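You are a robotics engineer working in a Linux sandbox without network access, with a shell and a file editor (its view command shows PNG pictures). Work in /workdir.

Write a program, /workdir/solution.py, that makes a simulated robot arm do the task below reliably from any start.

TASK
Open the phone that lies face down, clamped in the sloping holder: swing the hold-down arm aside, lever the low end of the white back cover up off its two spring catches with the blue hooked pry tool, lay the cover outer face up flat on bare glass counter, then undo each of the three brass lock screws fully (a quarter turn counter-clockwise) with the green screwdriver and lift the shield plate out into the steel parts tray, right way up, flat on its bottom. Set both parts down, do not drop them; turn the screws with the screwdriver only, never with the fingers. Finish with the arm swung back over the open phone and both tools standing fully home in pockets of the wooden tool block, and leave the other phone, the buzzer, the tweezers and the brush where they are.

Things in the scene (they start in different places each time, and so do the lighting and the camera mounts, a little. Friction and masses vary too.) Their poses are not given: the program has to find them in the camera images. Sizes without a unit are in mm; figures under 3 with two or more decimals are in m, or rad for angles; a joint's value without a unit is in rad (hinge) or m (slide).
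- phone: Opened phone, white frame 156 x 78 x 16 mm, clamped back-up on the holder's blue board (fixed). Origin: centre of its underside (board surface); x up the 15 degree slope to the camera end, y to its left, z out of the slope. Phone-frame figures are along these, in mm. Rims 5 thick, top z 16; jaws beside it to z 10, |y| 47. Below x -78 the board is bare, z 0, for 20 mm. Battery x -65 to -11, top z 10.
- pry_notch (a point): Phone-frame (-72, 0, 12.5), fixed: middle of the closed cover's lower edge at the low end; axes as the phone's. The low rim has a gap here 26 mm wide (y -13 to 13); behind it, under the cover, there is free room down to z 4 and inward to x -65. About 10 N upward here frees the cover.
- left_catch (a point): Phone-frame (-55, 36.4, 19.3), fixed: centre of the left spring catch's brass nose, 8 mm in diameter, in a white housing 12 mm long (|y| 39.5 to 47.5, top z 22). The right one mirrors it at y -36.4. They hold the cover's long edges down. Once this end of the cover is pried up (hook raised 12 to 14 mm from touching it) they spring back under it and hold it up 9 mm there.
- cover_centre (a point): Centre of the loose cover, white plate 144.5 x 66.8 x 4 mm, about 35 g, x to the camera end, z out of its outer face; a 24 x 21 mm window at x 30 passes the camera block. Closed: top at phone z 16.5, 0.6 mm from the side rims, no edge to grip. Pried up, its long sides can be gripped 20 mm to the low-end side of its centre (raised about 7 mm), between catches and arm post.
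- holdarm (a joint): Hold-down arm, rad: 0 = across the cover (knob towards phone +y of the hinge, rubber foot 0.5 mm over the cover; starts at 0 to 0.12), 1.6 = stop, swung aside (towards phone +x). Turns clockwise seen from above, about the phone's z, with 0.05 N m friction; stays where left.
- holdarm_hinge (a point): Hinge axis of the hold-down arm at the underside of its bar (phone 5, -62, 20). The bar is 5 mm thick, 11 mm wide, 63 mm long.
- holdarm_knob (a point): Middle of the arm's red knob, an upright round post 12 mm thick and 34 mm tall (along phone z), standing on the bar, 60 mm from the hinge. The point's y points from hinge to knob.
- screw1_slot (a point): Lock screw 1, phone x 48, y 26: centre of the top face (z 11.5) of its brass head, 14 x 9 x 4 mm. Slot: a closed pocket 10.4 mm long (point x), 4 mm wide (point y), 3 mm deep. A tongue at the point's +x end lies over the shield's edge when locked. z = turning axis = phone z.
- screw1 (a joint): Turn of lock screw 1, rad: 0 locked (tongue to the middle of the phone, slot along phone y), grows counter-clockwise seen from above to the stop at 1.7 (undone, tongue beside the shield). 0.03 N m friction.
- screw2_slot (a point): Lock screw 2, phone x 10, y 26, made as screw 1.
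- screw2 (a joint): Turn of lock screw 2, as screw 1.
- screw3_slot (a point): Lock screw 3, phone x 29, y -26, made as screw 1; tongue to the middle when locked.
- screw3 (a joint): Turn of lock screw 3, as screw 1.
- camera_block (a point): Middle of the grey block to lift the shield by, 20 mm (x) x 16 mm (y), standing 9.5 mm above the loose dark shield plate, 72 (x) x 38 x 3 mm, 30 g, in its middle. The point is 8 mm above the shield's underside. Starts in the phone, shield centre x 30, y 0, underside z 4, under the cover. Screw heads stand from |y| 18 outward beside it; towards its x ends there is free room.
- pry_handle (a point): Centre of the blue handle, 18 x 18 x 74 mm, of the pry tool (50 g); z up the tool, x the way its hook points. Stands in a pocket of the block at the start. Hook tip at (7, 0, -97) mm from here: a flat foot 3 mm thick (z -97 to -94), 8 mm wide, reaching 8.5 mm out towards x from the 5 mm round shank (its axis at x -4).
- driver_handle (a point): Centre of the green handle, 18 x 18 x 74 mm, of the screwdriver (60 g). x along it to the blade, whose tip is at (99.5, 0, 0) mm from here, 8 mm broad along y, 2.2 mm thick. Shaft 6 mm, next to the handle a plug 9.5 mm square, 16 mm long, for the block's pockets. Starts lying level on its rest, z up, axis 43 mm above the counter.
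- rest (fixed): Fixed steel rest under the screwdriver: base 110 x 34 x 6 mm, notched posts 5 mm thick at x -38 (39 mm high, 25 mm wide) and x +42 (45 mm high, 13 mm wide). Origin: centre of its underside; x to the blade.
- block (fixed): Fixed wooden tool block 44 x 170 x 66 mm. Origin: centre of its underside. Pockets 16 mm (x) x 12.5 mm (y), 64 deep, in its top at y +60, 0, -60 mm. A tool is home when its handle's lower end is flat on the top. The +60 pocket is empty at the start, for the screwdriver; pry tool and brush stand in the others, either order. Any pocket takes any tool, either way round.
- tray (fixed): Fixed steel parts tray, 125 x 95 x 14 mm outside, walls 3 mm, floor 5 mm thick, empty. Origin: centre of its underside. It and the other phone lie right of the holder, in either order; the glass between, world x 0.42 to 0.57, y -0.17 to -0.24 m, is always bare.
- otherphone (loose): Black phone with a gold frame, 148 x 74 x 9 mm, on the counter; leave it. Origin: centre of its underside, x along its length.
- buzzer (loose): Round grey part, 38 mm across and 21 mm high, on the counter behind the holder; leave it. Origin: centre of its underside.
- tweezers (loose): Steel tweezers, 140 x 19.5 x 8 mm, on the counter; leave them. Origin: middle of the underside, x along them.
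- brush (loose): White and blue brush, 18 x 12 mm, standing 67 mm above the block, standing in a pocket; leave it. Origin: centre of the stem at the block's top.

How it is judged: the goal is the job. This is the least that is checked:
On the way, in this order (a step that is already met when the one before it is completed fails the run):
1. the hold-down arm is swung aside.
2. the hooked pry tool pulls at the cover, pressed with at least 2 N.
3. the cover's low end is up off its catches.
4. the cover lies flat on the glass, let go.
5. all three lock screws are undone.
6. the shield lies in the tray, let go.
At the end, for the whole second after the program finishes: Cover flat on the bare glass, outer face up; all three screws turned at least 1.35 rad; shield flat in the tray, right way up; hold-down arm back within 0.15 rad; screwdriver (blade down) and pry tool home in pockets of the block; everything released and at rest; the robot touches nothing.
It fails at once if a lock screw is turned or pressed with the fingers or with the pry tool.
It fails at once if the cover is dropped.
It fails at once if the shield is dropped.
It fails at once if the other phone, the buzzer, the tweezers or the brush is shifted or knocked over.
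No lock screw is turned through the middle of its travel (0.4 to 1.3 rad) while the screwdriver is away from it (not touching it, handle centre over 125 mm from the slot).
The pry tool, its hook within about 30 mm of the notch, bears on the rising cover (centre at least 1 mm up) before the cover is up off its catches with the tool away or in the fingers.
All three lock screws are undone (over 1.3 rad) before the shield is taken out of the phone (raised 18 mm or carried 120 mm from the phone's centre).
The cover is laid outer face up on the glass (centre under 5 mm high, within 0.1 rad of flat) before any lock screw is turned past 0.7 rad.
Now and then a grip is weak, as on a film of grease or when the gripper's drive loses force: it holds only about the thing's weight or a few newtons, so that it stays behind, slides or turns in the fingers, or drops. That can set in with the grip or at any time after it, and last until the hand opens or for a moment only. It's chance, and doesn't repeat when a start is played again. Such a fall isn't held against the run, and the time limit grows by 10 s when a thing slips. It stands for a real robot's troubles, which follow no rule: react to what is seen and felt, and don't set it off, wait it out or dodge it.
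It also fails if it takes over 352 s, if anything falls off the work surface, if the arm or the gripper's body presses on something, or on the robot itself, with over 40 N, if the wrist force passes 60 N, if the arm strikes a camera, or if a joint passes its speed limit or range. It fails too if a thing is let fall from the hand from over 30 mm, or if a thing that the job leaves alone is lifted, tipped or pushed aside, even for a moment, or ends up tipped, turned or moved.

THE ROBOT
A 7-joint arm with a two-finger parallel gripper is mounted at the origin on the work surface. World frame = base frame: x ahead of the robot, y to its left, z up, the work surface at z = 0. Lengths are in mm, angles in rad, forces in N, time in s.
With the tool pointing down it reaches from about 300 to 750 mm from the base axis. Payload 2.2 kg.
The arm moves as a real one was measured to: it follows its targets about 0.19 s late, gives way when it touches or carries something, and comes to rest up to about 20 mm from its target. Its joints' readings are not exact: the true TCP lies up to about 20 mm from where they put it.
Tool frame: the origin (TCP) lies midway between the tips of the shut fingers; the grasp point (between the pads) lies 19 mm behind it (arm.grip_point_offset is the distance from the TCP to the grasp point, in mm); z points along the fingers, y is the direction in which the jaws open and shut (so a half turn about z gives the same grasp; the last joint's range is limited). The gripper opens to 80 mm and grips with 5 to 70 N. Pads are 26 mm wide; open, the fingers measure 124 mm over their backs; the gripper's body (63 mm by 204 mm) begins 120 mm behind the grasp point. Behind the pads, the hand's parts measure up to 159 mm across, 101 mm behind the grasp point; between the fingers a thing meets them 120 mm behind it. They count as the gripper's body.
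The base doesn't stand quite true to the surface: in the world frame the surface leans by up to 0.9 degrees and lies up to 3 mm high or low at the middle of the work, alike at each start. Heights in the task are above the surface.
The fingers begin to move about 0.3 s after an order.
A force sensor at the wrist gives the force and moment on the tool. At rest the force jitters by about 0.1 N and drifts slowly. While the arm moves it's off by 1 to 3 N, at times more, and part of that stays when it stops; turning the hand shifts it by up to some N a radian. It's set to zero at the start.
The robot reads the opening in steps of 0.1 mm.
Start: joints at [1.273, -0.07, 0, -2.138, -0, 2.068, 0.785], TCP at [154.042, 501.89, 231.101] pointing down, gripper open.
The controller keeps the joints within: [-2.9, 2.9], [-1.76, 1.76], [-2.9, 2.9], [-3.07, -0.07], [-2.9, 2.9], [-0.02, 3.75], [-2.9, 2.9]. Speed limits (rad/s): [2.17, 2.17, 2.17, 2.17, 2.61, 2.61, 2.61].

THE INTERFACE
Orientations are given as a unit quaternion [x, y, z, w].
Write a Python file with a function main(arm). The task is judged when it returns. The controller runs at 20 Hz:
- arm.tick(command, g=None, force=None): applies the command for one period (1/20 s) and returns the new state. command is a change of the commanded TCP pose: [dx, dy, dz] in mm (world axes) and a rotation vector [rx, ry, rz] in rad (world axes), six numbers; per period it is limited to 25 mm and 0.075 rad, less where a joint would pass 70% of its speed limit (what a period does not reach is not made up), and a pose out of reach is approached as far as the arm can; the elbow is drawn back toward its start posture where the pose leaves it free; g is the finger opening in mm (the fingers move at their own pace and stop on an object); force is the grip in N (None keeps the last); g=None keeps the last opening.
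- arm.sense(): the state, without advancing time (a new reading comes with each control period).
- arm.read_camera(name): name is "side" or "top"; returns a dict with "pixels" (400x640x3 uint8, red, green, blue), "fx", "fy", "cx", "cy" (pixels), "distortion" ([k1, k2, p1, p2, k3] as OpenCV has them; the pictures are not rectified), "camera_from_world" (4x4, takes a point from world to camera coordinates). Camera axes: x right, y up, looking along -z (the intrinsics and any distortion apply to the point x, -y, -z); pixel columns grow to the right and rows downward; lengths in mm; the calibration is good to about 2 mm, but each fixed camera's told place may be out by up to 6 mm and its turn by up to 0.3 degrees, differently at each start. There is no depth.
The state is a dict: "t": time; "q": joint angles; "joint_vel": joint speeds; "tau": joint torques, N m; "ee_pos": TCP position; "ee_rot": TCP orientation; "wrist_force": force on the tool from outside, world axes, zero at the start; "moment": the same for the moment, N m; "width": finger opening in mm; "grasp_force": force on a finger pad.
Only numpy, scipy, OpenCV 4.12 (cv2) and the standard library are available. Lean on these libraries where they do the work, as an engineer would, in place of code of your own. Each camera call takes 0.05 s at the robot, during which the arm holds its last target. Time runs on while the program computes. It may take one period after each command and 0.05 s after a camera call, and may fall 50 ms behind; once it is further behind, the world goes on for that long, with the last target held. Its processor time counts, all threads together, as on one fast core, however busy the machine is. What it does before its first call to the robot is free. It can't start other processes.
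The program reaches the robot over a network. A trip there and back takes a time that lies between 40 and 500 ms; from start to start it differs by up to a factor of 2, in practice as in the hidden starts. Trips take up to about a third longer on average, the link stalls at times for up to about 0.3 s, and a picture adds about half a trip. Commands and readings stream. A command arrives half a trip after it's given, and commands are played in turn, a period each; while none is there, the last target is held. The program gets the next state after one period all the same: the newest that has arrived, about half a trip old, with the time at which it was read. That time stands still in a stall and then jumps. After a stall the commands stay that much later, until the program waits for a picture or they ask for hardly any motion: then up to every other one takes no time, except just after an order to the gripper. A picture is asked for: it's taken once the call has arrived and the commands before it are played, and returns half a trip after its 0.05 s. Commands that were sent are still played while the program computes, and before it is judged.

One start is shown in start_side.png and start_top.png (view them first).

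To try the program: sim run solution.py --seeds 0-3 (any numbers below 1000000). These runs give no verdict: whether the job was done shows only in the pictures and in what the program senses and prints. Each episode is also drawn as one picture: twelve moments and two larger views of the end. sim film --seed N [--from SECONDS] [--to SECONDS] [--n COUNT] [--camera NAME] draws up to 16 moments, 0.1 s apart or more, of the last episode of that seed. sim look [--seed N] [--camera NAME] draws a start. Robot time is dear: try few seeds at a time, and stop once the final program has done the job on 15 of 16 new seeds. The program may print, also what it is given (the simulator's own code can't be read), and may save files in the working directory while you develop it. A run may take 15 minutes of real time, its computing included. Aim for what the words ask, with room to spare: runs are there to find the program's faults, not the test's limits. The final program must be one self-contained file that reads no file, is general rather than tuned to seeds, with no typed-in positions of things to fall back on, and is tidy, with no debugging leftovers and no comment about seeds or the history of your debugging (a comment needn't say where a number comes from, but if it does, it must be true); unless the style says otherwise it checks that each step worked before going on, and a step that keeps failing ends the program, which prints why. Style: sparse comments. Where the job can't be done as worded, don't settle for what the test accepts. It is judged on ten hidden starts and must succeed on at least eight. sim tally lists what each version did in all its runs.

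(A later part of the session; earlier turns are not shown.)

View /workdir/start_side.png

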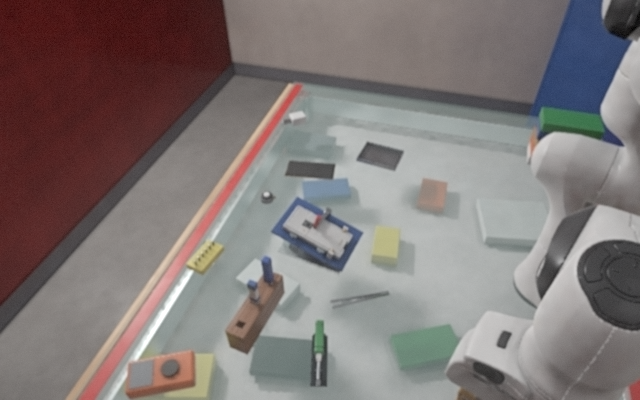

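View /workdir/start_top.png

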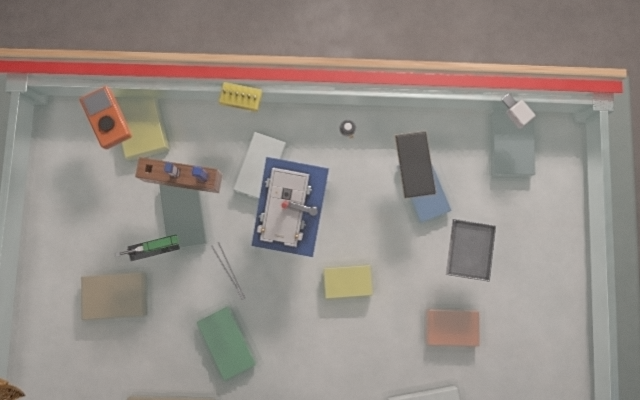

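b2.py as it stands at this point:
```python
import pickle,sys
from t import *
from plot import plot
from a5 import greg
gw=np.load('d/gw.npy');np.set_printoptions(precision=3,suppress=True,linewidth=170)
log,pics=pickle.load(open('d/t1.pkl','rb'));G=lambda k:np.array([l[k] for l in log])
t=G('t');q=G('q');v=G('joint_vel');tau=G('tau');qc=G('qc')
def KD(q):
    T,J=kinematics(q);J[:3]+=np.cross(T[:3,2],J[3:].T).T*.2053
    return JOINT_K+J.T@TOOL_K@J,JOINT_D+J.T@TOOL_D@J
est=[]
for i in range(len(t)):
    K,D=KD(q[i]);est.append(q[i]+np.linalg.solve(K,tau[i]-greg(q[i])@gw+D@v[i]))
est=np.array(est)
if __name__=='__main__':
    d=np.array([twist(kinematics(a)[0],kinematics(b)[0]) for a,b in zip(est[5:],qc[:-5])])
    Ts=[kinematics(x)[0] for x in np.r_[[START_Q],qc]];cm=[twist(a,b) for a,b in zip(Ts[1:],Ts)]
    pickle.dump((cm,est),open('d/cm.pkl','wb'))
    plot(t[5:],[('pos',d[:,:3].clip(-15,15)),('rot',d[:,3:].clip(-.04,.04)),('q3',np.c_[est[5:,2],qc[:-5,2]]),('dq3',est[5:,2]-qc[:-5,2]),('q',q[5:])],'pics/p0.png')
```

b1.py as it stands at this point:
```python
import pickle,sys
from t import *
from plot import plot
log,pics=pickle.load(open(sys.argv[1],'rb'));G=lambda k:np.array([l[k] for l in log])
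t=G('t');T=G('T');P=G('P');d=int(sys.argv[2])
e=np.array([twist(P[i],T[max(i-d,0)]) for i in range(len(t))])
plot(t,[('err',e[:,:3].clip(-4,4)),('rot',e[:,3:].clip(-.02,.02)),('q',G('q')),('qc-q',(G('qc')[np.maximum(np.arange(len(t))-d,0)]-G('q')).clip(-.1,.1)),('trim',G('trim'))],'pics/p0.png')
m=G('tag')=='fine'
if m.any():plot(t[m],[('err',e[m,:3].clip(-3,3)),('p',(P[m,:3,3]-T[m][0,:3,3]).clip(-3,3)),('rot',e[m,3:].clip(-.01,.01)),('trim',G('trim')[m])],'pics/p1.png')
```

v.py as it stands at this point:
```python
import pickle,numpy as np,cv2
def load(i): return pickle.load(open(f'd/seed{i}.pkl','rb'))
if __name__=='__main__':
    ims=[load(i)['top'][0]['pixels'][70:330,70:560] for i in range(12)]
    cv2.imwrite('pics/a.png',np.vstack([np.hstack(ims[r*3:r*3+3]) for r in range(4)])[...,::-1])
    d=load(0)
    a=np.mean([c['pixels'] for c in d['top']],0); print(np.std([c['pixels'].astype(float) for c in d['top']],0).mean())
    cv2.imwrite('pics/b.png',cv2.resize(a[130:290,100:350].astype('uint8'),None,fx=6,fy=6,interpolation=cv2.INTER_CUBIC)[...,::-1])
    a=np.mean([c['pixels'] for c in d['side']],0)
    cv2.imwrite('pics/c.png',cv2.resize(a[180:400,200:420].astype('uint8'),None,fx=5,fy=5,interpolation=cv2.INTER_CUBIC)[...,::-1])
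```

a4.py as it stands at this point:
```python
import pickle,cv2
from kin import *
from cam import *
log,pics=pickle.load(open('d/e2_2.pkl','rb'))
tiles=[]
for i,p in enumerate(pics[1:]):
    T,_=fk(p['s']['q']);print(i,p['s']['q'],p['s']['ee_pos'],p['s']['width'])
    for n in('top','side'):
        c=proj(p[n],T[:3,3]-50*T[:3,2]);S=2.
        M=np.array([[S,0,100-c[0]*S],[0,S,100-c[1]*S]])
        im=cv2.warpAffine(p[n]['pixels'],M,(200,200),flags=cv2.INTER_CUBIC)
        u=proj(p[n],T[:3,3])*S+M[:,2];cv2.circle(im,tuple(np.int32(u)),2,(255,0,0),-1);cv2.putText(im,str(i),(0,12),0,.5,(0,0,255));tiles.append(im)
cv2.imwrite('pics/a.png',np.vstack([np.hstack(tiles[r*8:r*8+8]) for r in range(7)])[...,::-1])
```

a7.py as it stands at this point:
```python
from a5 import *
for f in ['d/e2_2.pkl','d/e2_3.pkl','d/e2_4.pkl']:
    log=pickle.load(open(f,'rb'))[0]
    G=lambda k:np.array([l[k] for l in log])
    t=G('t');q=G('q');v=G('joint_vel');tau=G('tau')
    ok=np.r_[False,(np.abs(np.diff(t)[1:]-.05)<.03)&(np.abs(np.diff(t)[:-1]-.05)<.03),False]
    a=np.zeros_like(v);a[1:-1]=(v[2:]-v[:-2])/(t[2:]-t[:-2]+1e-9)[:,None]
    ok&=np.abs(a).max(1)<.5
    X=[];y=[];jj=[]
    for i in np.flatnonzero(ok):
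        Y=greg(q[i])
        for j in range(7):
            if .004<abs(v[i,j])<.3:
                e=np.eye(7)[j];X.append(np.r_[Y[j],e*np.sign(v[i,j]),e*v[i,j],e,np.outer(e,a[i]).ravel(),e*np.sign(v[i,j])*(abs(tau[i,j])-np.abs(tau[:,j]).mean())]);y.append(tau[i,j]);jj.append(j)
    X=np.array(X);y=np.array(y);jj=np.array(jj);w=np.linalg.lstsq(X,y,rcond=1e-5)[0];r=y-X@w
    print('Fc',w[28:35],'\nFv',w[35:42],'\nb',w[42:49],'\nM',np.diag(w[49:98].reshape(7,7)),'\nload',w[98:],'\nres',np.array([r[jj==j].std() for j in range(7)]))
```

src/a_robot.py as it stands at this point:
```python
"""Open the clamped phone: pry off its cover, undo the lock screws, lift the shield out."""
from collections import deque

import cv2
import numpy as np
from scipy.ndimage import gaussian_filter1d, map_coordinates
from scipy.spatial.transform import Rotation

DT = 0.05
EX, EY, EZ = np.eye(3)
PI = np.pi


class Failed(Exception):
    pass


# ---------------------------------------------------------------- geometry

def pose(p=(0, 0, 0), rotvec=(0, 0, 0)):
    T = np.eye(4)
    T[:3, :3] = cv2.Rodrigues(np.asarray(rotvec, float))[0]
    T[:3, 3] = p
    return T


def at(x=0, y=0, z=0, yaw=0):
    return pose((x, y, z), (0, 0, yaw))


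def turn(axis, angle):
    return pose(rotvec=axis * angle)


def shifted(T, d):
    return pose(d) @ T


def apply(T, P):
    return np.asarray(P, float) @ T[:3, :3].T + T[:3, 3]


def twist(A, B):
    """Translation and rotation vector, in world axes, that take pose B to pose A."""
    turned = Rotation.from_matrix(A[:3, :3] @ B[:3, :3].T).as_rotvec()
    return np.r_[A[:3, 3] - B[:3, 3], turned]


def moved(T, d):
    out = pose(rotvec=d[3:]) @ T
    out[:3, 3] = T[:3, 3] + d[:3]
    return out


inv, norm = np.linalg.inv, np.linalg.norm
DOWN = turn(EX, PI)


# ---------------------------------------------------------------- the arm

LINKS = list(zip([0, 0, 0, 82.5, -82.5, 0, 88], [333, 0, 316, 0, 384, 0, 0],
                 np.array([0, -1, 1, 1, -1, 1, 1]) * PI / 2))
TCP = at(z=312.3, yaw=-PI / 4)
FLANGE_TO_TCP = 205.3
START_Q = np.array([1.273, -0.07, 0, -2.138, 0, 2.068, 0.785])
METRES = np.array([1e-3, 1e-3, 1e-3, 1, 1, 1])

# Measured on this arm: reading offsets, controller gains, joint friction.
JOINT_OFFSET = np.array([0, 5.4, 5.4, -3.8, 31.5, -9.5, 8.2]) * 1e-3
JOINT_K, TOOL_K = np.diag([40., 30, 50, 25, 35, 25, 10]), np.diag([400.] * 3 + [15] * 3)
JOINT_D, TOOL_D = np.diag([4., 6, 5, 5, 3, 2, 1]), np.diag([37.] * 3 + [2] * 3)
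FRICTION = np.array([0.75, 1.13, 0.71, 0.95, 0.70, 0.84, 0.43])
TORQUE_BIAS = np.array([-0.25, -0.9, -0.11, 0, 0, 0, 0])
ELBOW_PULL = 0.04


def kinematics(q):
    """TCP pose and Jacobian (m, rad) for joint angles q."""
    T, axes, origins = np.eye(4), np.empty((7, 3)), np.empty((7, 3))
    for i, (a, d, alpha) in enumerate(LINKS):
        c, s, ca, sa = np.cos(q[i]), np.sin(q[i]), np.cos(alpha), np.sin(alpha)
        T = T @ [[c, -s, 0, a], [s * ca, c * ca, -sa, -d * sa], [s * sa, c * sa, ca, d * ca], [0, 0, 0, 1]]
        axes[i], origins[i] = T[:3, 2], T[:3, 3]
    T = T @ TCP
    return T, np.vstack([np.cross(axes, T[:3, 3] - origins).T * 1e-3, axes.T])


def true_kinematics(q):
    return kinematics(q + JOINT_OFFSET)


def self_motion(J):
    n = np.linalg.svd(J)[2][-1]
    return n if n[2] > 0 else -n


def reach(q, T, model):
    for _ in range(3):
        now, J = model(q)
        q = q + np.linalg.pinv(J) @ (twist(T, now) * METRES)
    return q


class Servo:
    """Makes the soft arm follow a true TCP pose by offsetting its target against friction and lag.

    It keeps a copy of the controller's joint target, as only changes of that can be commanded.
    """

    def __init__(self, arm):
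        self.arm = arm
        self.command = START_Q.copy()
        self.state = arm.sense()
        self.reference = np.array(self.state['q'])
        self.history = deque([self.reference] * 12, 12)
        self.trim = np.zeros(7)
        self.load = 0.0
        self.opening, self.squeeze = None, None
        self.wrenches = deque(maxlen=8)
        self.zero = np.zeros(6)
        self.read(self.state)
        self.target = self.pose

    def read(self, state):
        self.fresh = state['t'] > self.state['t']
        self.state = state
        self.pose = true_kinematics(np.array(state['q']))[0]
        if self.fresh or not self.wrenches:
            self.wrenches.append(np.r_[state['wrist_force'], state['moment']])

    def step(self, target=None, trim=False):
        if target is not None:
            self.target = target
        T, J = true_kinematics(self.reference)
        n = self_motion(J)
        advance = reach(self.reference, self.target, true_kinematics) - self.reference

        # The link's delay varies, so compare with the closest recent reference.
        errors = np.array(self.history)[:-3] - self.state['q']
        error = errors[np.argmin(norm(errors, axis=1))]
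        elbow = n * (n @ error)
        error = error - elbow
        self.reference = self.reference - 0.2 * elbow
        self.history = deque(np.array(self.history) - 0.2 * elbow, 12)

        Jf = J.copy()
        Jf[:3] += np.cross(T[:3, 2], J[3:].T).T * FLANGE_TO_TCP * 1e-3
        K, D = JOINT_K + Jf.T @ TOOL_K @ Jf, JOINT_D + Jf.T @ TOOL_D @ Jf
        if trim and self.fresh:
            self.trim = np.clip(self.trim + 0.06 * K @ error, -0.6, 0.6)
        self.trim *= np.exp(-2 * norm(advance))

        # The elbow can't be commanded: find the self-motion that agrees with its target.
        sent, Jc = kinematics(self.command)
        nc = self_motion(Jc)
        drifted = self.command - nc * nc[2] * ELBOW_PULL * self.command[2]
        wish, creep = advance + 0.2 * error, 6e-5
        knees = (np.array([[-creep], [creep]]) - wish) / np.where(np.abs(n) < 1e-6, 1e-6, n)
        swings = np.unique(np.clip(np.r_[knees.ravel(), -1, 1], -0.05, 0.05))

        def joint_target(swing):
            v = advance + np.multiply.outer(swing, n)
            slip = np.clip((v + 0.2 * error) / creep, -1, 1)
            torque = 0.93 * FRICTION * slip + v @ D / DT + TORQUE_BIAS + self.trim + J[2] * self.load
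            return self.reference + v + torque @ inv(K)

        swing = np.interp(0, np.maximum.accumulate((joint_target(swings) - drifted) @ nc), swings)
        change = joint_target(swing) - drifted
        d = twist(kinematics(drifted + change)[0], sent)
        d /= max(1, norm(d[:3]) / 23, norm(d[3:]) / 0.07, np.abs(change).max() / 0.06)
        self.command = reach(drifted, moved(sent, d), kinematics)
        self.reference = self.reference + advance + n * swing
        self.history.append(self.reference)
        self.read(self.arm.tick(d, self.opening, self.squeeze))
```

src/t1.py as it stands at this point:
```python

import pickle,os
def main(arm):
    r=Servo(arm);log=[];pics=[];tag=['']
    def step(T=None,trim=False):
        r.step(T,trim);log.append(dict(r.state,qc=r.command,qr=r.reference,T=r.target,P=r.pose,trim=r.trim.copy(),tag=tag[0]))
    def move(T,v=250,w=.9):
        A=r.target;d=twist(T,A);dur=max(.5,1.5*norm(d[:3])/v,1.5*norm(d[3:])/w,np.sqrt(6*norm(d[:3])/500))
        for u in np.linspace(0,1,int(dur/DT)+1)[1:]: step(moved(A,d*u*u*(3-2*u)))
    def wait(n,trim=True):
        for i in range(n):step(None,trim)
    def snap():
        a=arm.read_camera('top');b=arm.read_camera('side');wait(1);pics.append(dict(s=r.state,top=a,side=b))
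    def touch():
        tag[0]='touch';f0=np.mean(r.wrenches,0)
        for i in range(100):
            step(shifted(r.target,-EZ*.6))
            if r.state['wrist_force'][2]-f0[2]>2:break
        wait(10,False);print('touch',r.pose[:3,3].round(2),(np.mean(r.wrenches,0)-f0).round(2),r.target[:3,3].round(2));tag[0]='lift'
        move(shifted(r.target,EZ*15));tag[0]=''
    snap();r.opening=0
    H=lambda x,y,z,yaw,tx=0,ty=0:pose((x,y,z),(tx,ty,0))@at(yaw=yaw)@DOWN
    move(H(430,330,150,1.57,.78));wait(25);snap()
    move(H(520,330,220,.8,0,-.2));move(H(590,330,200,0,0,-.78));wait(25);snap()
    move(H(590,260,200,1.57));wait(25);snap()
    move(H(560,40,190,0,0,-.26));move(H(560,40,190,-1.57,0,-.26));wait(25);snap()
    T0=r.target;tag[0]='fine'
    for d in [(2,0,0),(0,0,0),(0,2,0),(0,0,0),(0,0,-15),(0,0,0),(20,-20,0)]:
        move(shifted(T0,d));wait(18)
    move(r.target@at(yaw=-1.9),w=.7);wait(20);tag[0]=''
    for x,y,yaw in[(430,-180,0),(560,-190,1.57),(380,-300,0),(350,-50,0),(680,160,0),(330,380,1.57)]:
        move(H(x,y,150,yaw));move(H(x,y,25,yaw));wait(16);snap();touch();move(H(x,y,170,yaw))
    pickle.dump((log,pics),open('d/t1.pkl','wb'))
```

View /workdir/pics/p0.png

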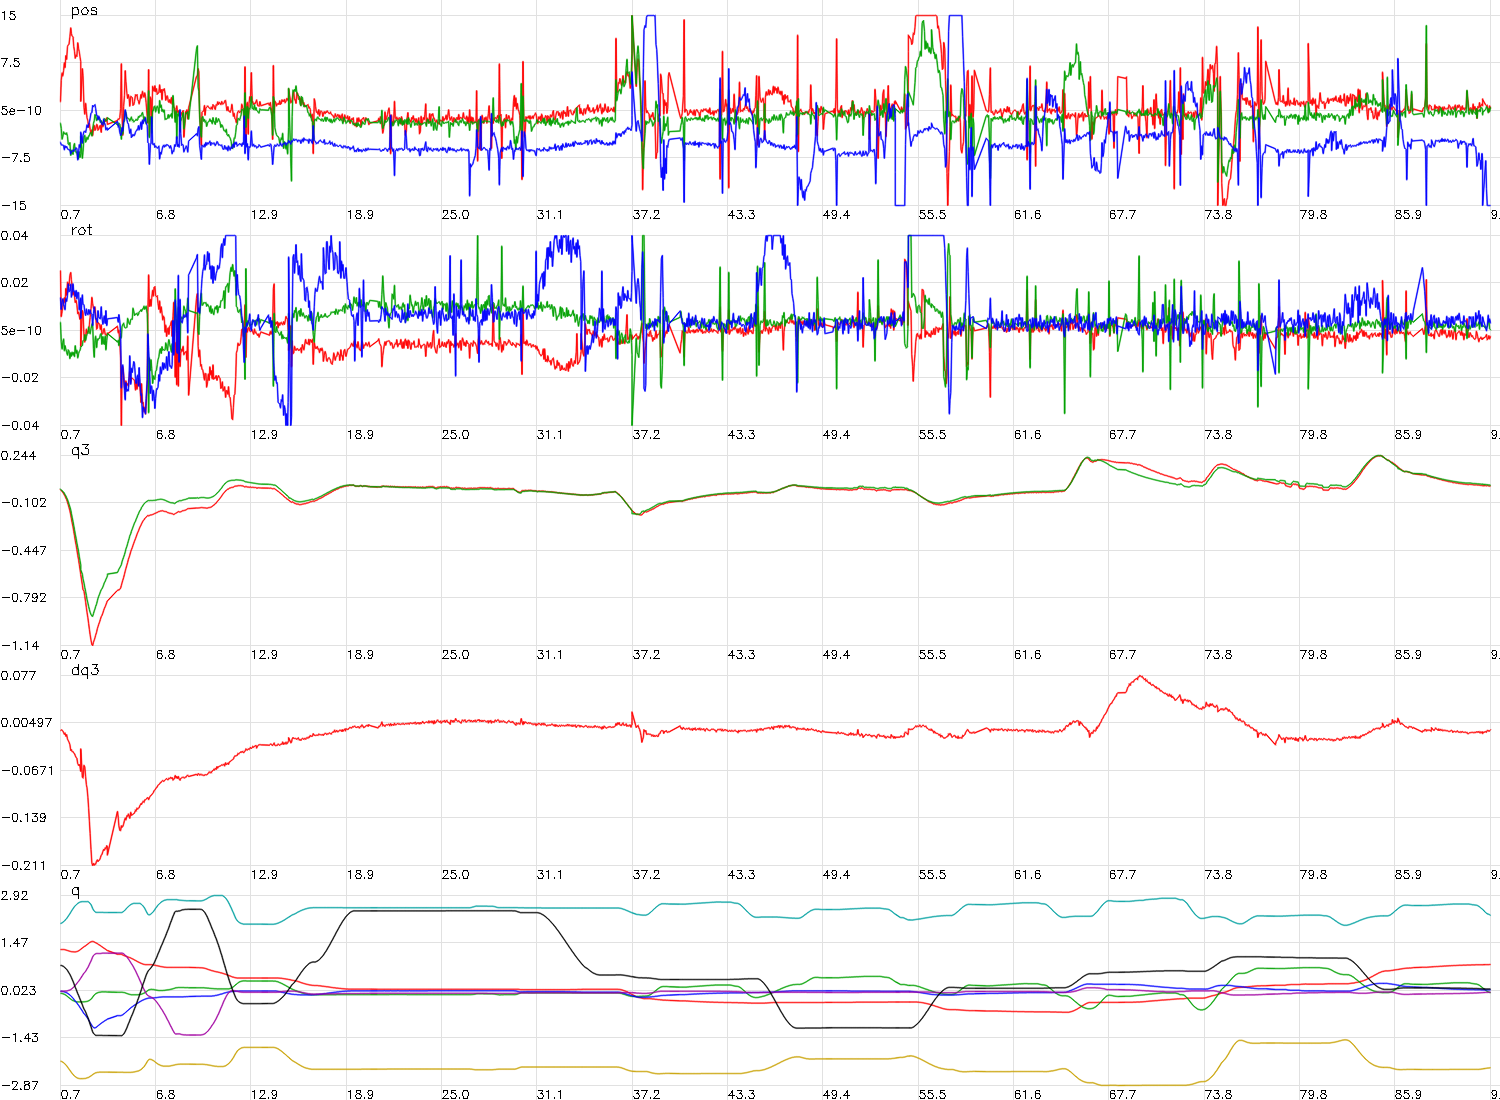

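```bash
cd /workdir; cat > b3.py <<'E'
from b2 import *
from scipy.ndimage import gaussian_filter1d as gf
s=gf(est,2,axis=0);N=np.array([self_motion(kinematics(x)[1]) for x in s])
dn=((s[1:]-s[:-1])*(N[1:]+N[:-1])/2).sum(1)
X=(N*(START_Q-s))[:-1];ds=(s[1:]-s[:-1])*N[1:]
y=gf(dn,5);Xs=gf(X,5,axis=0)
for cols in([2],[0,2],[2,4],range(7)):
    cols=list(cols);w=np.linalg.lstsq(Xs[:,cols],y,rcond=None)[0];print(cols,w*100,(y-Xs[:,cols]@w).std()*1e3)
Z=np.c_[Xs[:,2],gf(ds,5,axis=0)[:,[0,1,3,4,5,6]]];w2=np.linalg.lstsq(Z,y,rcond=None)[0];print(w2,(y-Z@w2).std()*1e3)
plot(np.arange(len(y)),[('dn',np.c_[y,.04*Xs[:,2],Xs@w]),('res',np.c_[y-.04*Xs[:,2],y-Xs@w]),('q3',s[:-1,2]),('n',N[:-1])],'pics/p0.png',H=280)
E
python3 b3.py
```

View /workdir/pics/p0.png

```text
[2] [3.148] 0.934626576812499
[0, 2] [-0.002  3.148] 0.933015659165939
[2, 4] [3.506 2.201] 0.6894554944197204
[0, 1, 2, 3, 4, 5, 6] [-0.022 -2.552  3.522  6.313  3.868  4.131 -0.052] 0.6654413670773554
[ 0.031  0.129 -2.342  1.883  0.07   0.685 -0.01 ] 0.7747437280057607
```

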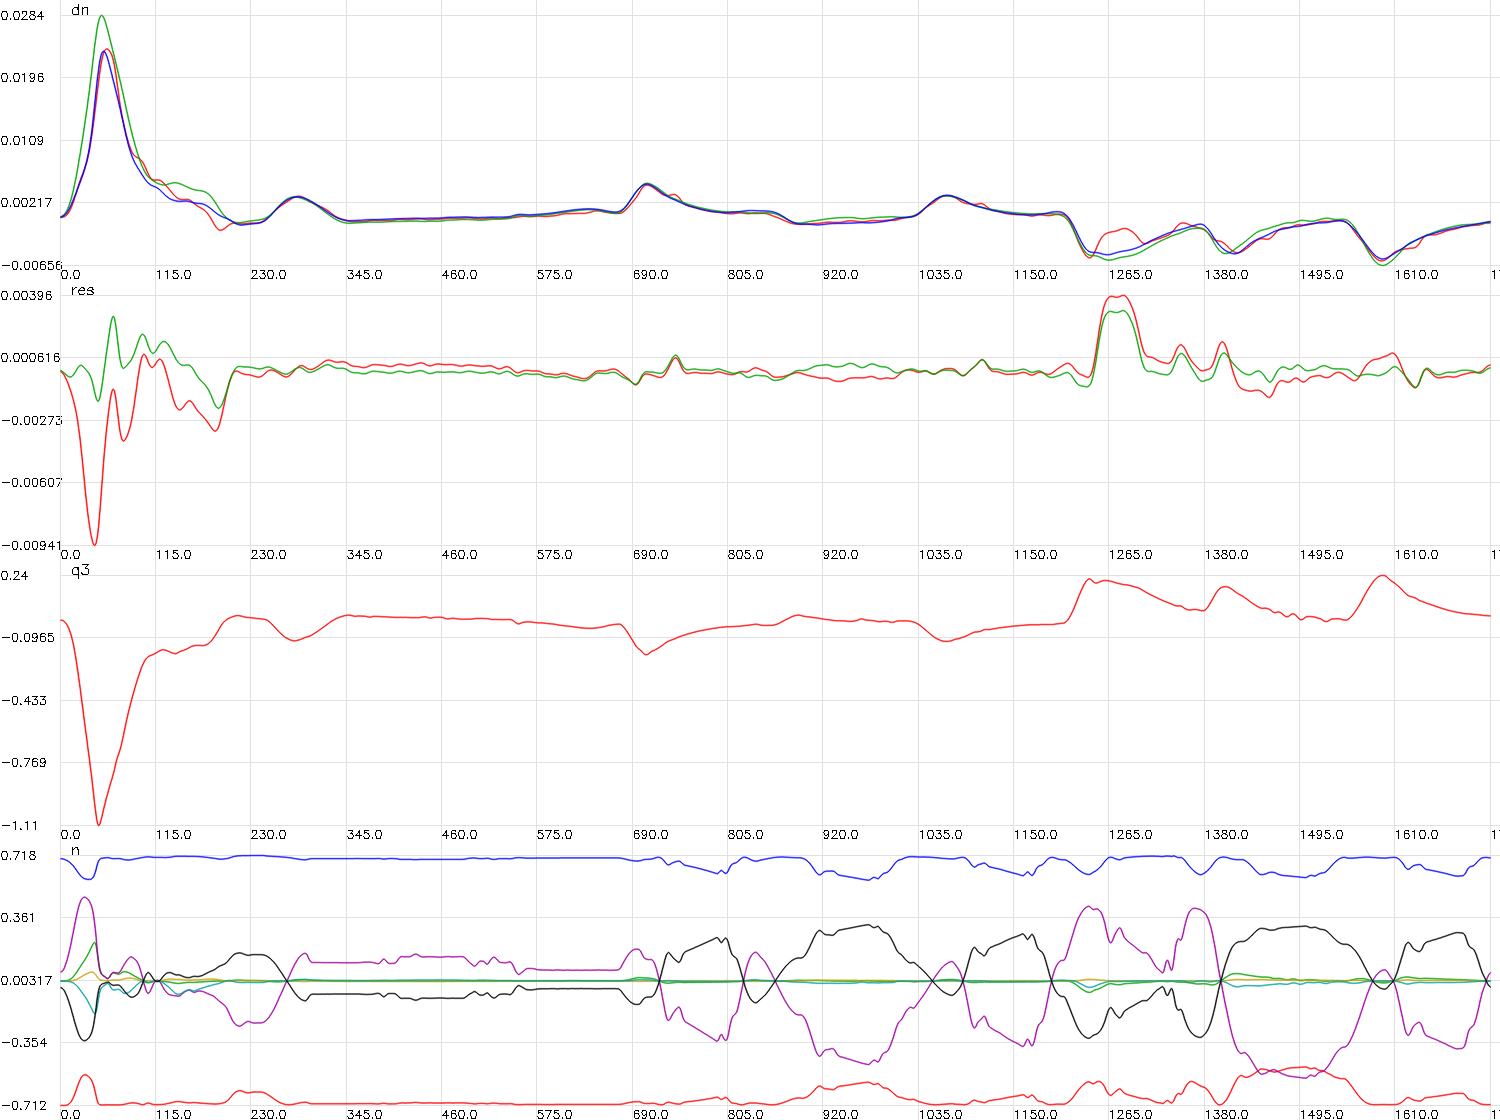

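```bash
cd /workdir; cat > b4.py <<'E'
from b2 import *
from scipy.ndimage import gaussian_filter1d as gf
from scipy.optimize import least_squares
cm,_=pickle.load(open('d/cm.pkl','rb'))
def rep(k,mask):
    x=START_Q.copy();o=[]
    for d in cm:
        T,J=kinematics(x);n=self_motion(J);x=reach(x+n*k*(n@(mask*(START_Q-x))),moved(T,d),kinematics);o.append(x)
    return np.array(o)
for k in(.035,.04,.045):
  for mask in([0,1,1,1,1,1,0],[0,0,1,0,1,0,0]):
    o=rep(k,np.array(mask));e=(est[5:,2]-o[:-5,2]);print(k,mask,e[:1200].std(),e[200:1200].std(),e[1450:].std())
qc=rep(.04,np.array([0,1,1,1,1,1,0]))
a=np.gradient(gf(v,1,axis=0),axis=0)/.05
XA=[];yA=[];XB=[];yB=[];jb=[];ja=[]
for i in range(10,len(t)):
    if 1200<i<1450:continue
    Y=greg(q[i]);K,D=KD(q[i])
    if np.ptp(qc[i-8:i-2],axis=0).max()<.006 and np.abs(v[i]).max()<.05:
        u=K@(qc[i-5]-q[i])-D@v[i]
        for j in range(7):XB.append(np.r_[Y[j],-Y[j,24:],np.zeros(14)]);yB.append(tau[i,j]-u[j]);jb.append(j)
    if np.abs(a[i]).max()<.15 and np.abs(v[i]).max()<.3 and G('tag')[i] not in('touch','lift') and (i<700 or log[i]['P'][2,3]>15):
        for j in range(7):
            if abs(v[i,j])>.003:e=np.eye(7)[j];XA.append(np.r_[Y[j],np.zeros(4),e,e*np.sign(v[i,j])]);yA.append(tau[i,j]);ja.append(j)
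for f in ['d/e2_2.pkl','d/e2_3.pkl','d/e2_4.pkl']:
    lg=pickle.load(open(f,'rb'))[0];H=lambda k:np.array([l[k] for l in lg]);t2,q2,v2,tau2=H('t'),H('q'),H('joint_vel'),H('tau');a=np.gradient(v2,axis=0)/.05
    for i in range(2,len(t2)-2):
        if np.abs(a[i]).max()<.15 and np.abs(v2[i]).max()<.3 and abs(t2[i+1]-t2[i-1]-.1)<.04:
            Y=greg(q2[i])
            for j in range(7):
                if abs(v2[i,j])>.003:e=np.eye(7)[j];XA.append(np.r_[Y[j],np.zeros(4),e,e*np.sign(v2[i,j])]);yA.append(tau2[i,j]);ja.append(j)
X=np.array(XA+XB);y=np.array(yA+yB);w=np.linalg.lstsq(X,y,rcond=1e-5)[0];r=y-X@w;n=len(yA);ja=np.array(ja);jb=np.array(jb)
print('payload',w[28:32],'c',w[32:39],'Fc',w[39:])
print([r[:n][ja==j].std().round(3) for j in range(7)],[(r[n:][jb==j].mean().round(3),r[n:][jb==j].std().round(3)) for j in range(7)],len(yB)/7)
np.save('d/gw2.npy',w[:28])
plot(np.arange(len(yB)//7),[('j%d'%j,r[n:][jb==j]) for j in range(7)],'pics/p0.png',H=140)
E
python3 b4.py
```

View /workdir/pics/p0.png

```text
0.035 [0, 1, 1, 1, 1, 1, 0] 0.007779967532268497 0.0036556330640512037 0.006355028780904036
0.035 [0, 0, 1, 0, 1, 0, 0] 0.03913814052620479 0.007706208427851095 0.0033504590399374397
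0.04 [0, 1, 1, 1, 1, 1, 0] 0.019087138140030938 0.005535607485831142 0.004980322424216075
0.04 [0, 0, 1, 0, 1, 0, 0] 0.019785909023368634 0.007394882631828304 0.0031954314789628823
0.045 [0, 1, 1, 1, 1, 1, 0] 0.032370095746060236 0.008295043073826603 0.007320580372514491
0.045 [0, 0, 1, 0, 1, 0, 0] 0.012135195087528314 0.00924074845712104 0.006757006151172498
payload [ 0.433 -0.022  0.007  0.041] c [-0.301  0.635 -0.166 -0.897  0.188 -0.139  0.03 ] Fc [0.733 1.096 0.71  0.967 0.699 0.841 0.44 ]
[np.float64(0.087), np.float64(0.138), np.float64(0.09), np.float64(0.075), np.float64(0.064), np.float64(0.099), np.float64(0.076)] [(np.float64(-0.202), np.float64(0.208)), (np.float64(0.001), np.float64(0.069)), (np.float64(-0.144), np.float64(0.249)), (np.float64(-0.001), np.float64(0.064)), (np.float64(-0.031), np.float64(0.127)), (np.float64(0.01), np.float64(0.067)), (np.float64(-0.104), np.float64(0.053))] 104.0
```

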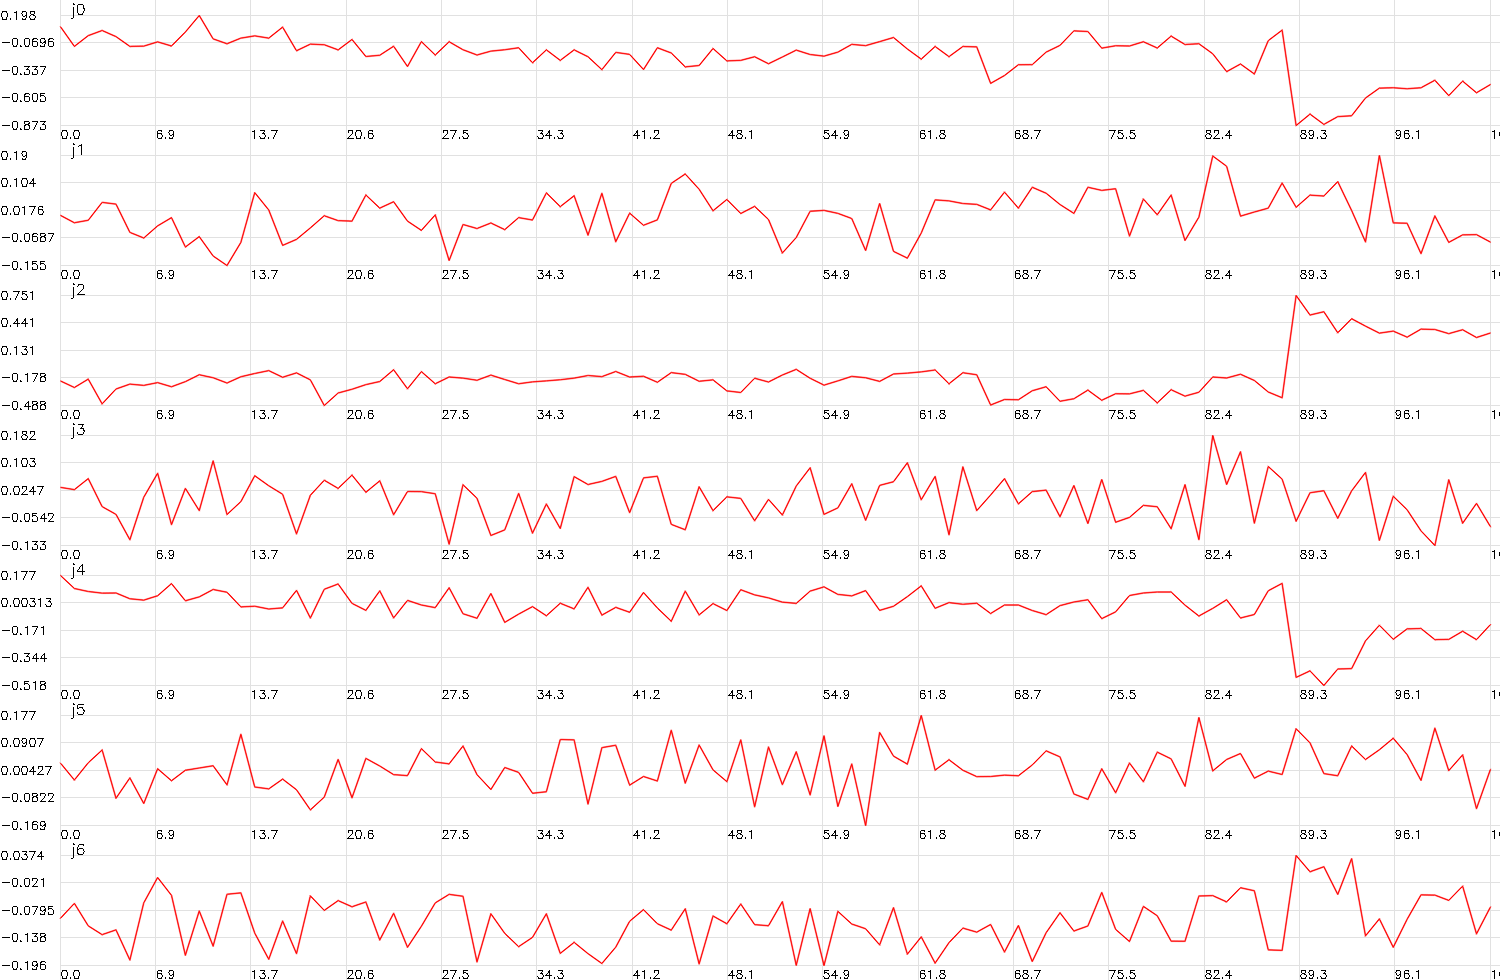

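```bash
cd /workdir; sed -i 's/for k in(.035,.04,.045)/for k in(.03,.032,.034,.036)/; s/for mask in(\[0,1,1,1,1,1,0\],\[0,0,1,0,1,0,0\])/for mask in([0,1,1,1,1,1,0],)/; s/qc=rep(.04,/qc=rep(.034,/; s/-Y\[j,24:\],np.zeros(14)\]/-Y[j,24:],np.zeros(14),np.eye(7)[j]]/; s/e,e\*np.sign(v\[i,j\])\]/e,e*np.sign(v[i,j]),e*0]/; s/e,e\*np.sign(v2\[i,j\])\]/e,e*np.sign(v2[i,j]),e*0]/; s/.c.,w\[32:39\],.Fc.,w\[39:\]/"c",w[32:39]-w[46:],w[46:],"Fc",w[39:46]/' b4.py; python3 b4.py
```

```text
0.03 [0, 1, 1, 1, 1, 1, 0] 0.02090720186139931 0.006170247192426649 0.010797869161267801
0.032 [0, 1, 1, 1, 1, 1, 0] 0.013329754453094688 0.0045580981650511 0.008810851445601047
0.034 [0, 1, 1, 1, 1, 1, 0] 0.008283873438531273 0.0037255861680442173 0.007084397652236826
0.036 [0, 1, 1, 1, 1, 1, 0] 0.008884947345803388 0.003798239783053119 0.005744222592626839
payload [ 0.453 -0.018  0.008  0.078] c [-0.095  0.793 -0.032 -1.031  0.197 -0.251  0.137] [-0.207  1.591 -0.131 -1.29  -0.034  0.197 -0.11 ] Fc [0.733 1.103 0.708 0.965 0.703 0.84  0.441]
[np.float64(0.087), np.float64(0.136), np.float64(0.089), np.float64(0.075), np.float64(0.062), np.float64(0.098), np.float64(0.072)] [(np.float64(-0.0), np.float64(0.151)), (np.float64(-0.0), np.float64(0.074)), (np.float64(0.0), np.float64(0.156)), (np.float64(0.0), np.float64(0.065)), (np.float64(-0.0), np.float64(0.086)), (np.float64(0.0), np.float64(0.07)), (np.float64(-0.0), np.float64(0.051))] 104.0
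```

```bash
cd /workdir; python3 - <<'E'
s=open('src/a_robot.py').read()
s=s.replace("FRICTION = np.array([0.75, 1.13, 0.71, 0.95, 0.70, 0.84, 0.43])","FRICTION = np.array([0.73, 1.10, 0.71, 0.96, 0.70, 0.84, 0.44])")
s=s.replace("TORQUE_BIAS = np.array([-0.25, -0.9, -0.11, 0, 0, 0, 0])","TORQUE_BIAS = np.array([-0.095, 0.79, -0.03, -1.03, 0.2, -0.25, 0.137])\nSAG_WEIGHT, SAG_CENTRE = 4.44, np.array([-0.041, -0.016, -0.14])")
s=s.replace("ELBOW_PULL = 0.04","ELBOW_PULL = 0.035 * np.array([0, 1, 1, 1, 1, 1, 0])")
s=s.replace("drifted = self.command - nc * nc[2] * ELBOW_PULL * self.command[2]","drifted = self.command + nc * (nc @ (ELBOW_PULL * (START_Q - self.command)))")
s=s.replace("        wish, creep =","        sag = np.cross(T[:3, :3] @ SAG_CENTRE, EZ) @ J[3:] * SAG_WEIGHT + J[2] * (SAG_WEIGHT + self.load)\n        wish, creep =")
s=s.replace("self.trim + J[2] * self.load","self.trim + sag")
open('src/a_robot.py','w').write(s)
s=open('src/t1.py').read()
s=s.replace("[(430,-180,0),(560,-190,1.57),(380,-300,0),(350,-50,0),(680,160,0),(330,380,1.57)]","[(430,-180,0),(560,-190,1.57),(680,160,0)]").replace("move(H(430,330,150,1.57,.78))","move(H(430,330,200,1.57));move(H(430,330,150,1.57,.78))")
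open('src/t1.py','w').write(s)
E
mv d/t1.pkl d/t1_5.pkl; cat src/a_robot.py src/t1.py > t.py; sim run t.py --seeds 6;python3 b1.py d/t1.pkl 5
```

View /workdir/pics/p0.png

View /workdir/pics/p1.png

```text
seed 6: ran (69.46 s)
  peaks (forces smoothed over 0.04 s; joint_speed as a share of its limit): {'wrist_N': 5.61, 'joint_speed': 0.63}
  printed:
    touch [ 429.69 -179.93    0.79] [-1.57  0.96  4.6   0.2   0.52  0.  ] [ 430.  -180.    -5.6]
    touch [ 559.61 -190.44    1.65] [-1.4   0.29  3.37  0.13  0.4  -0.  ] [ 560.  -190.    -4.4]
    touch [679.3  159.83   4.91] [-1.04 -0.27  2.56 -0.07  0.27 -0.01] [680.  160.   -1.4]
seed 6 drawn, picture: /workdir/pics/film_21_6.png
1 run
```

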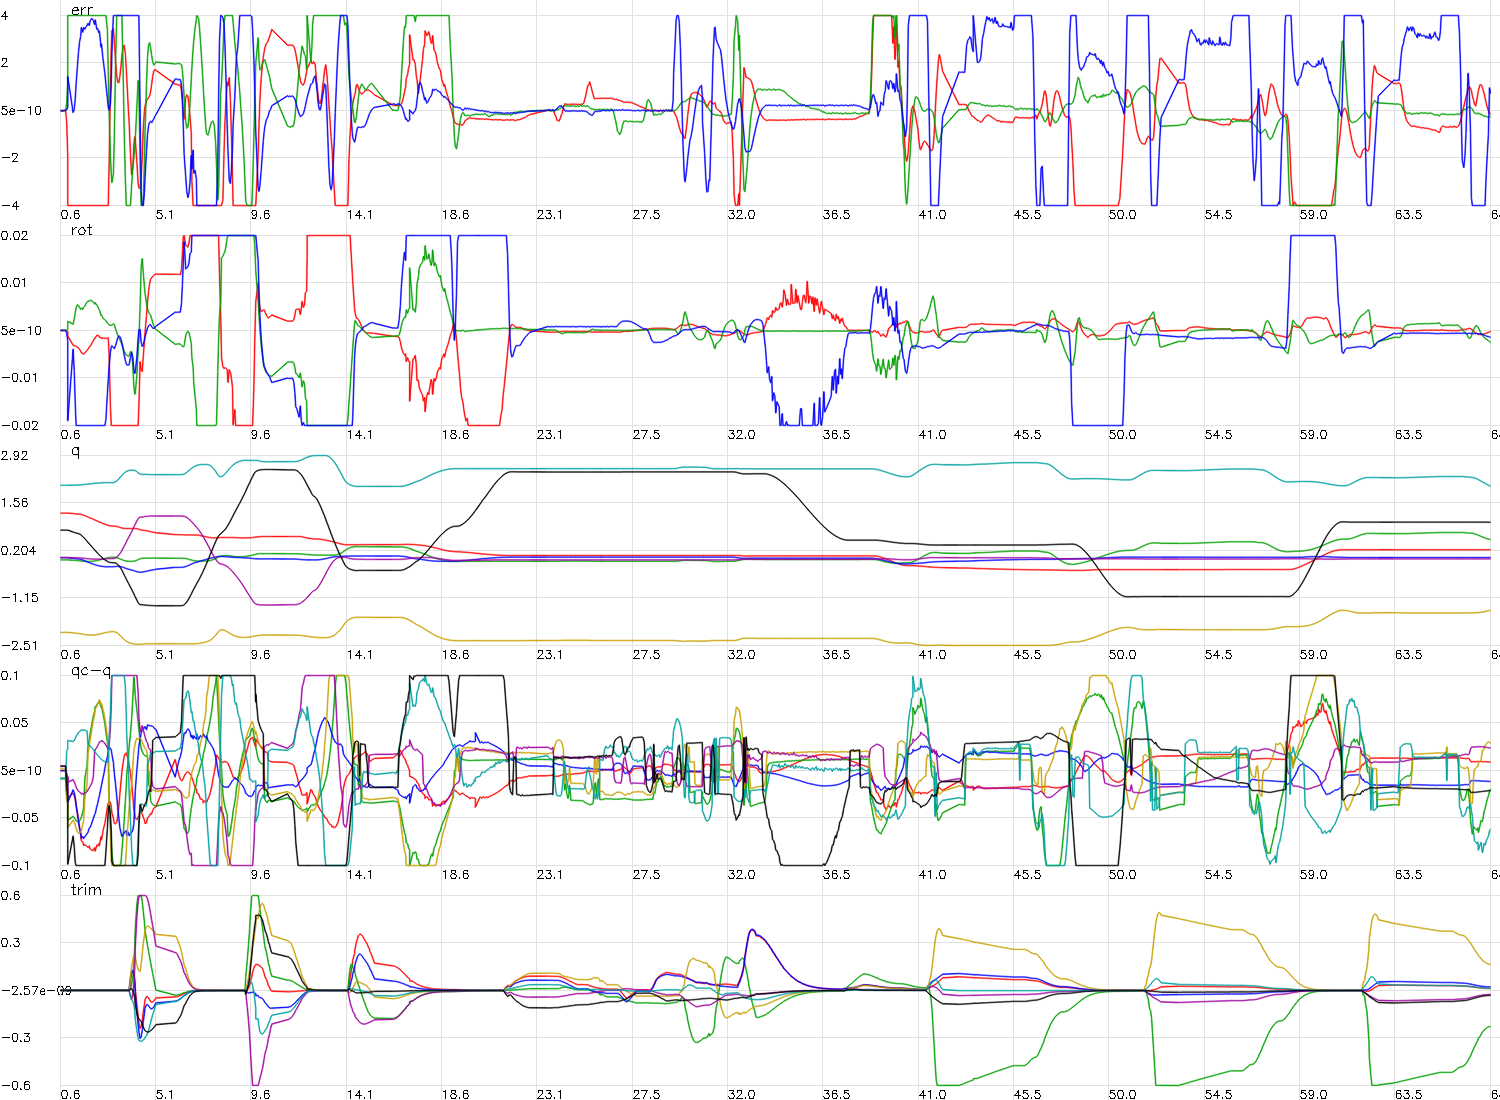

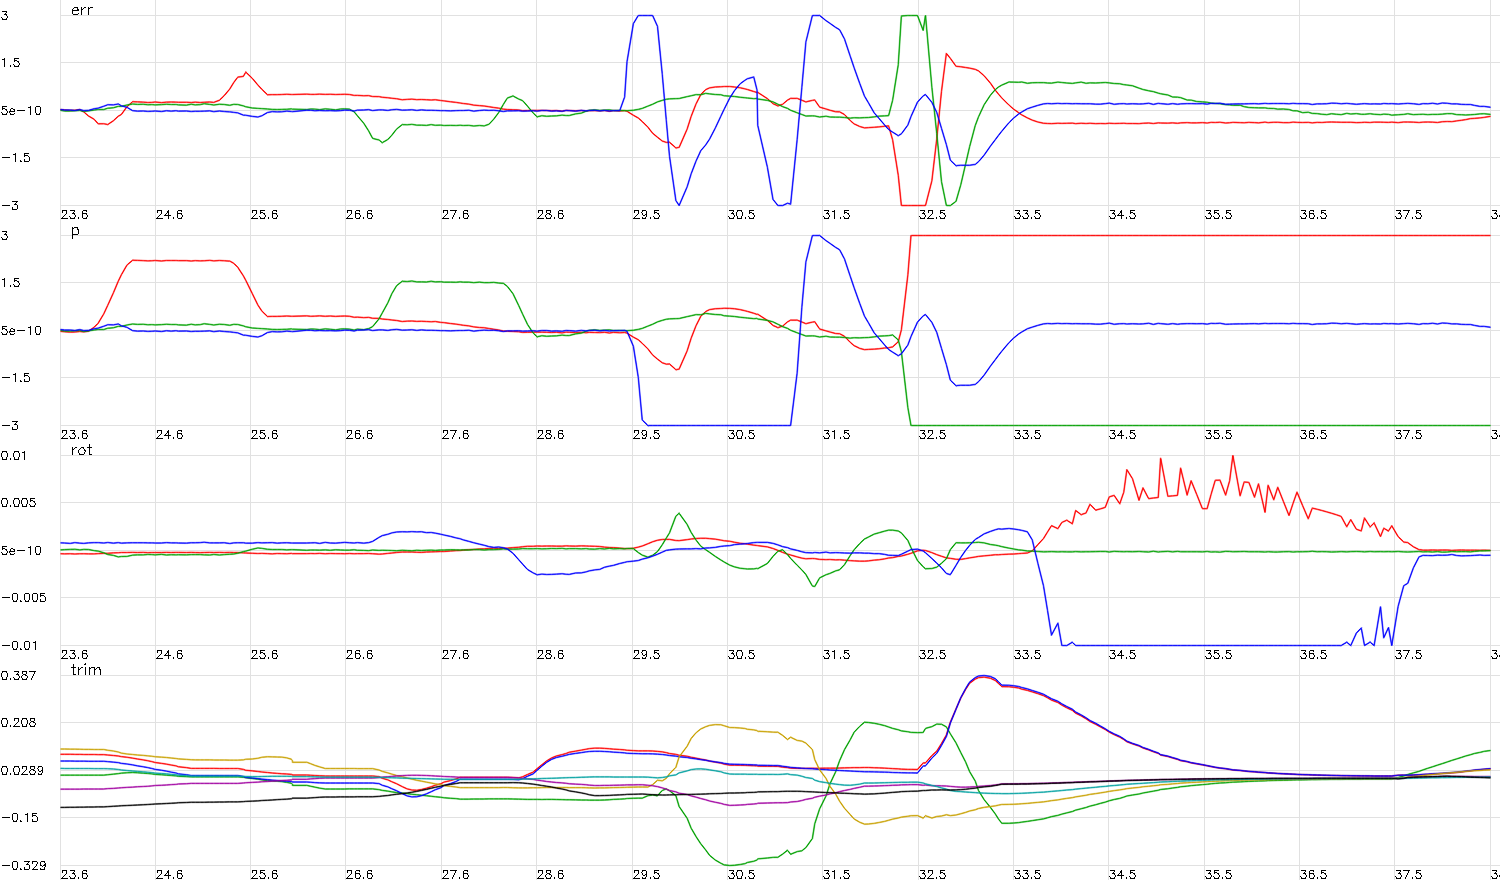

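```bash
cd /workdir; mv d/t1.pkl d/t1_6.pkl; cat > c1.py <<'E'
from v import *
np.set_printoptions(precision=4,suppress=True)
P=np.array([[430,-180,.97],[560,-189,1.72],[380,-300,.15],[350,-51,1.41],[680,158,4.98],[330,380,4.68]]);X=np.c_[np.ones(6),P[:,0]-500,P[:,1]];w=np.linalg.lstsq(X,P[:,2],rcond=None)[0];print(w,P[:,2]-X@w)
T=[]
for i in range(12):
    im=load(i)['top'][0]['pixels'].astype('f4');m=np.median(im[120:380,60:560].reshape(-1,3),0);print(m)
    im=cv2.GaussianBlur(im/m,(0,0),.7);R,G,B=im.transpose(2,0,1);S=R+G+B
    o=(im*90).clip(0,255).astype('uint8')
    o[(B-R)/S>.16]=(0,0,255);o[((R-B)/S>.14)&((R-G)/S>.08)]=(255,128,0);o[(G-np.maximum(R,B))/S>.09]=(0,255,0);o[(R-G)/S>.2]=(255,0,0)
    T.append(o[70:330,70:560])
cv2.imwrite('pics/a.png',np.vstack([np.hstack(T[r*3:r*3+3]) for r in range(4)])[...,::-1])
E
python3 c1.py
```

View /workdir/pics/a.png

```text
[2.7911 0.0056 0.0073] [-0.1169 -0.0279  0.2179 -0.1707  0.0303  0.0673]
[161. 161. 153.]
[160. 157. 147.]
[152. 151. 144.]
[160. 160. 149.]
[161. 157. 149.]
[156. 156. 148.]
[157. 156. 150.]
[162. 161. 153.]
[155. 153. 142.]
[162. 159. 147.]
[152. 151. 142.]
[162. 160. 148.]
```

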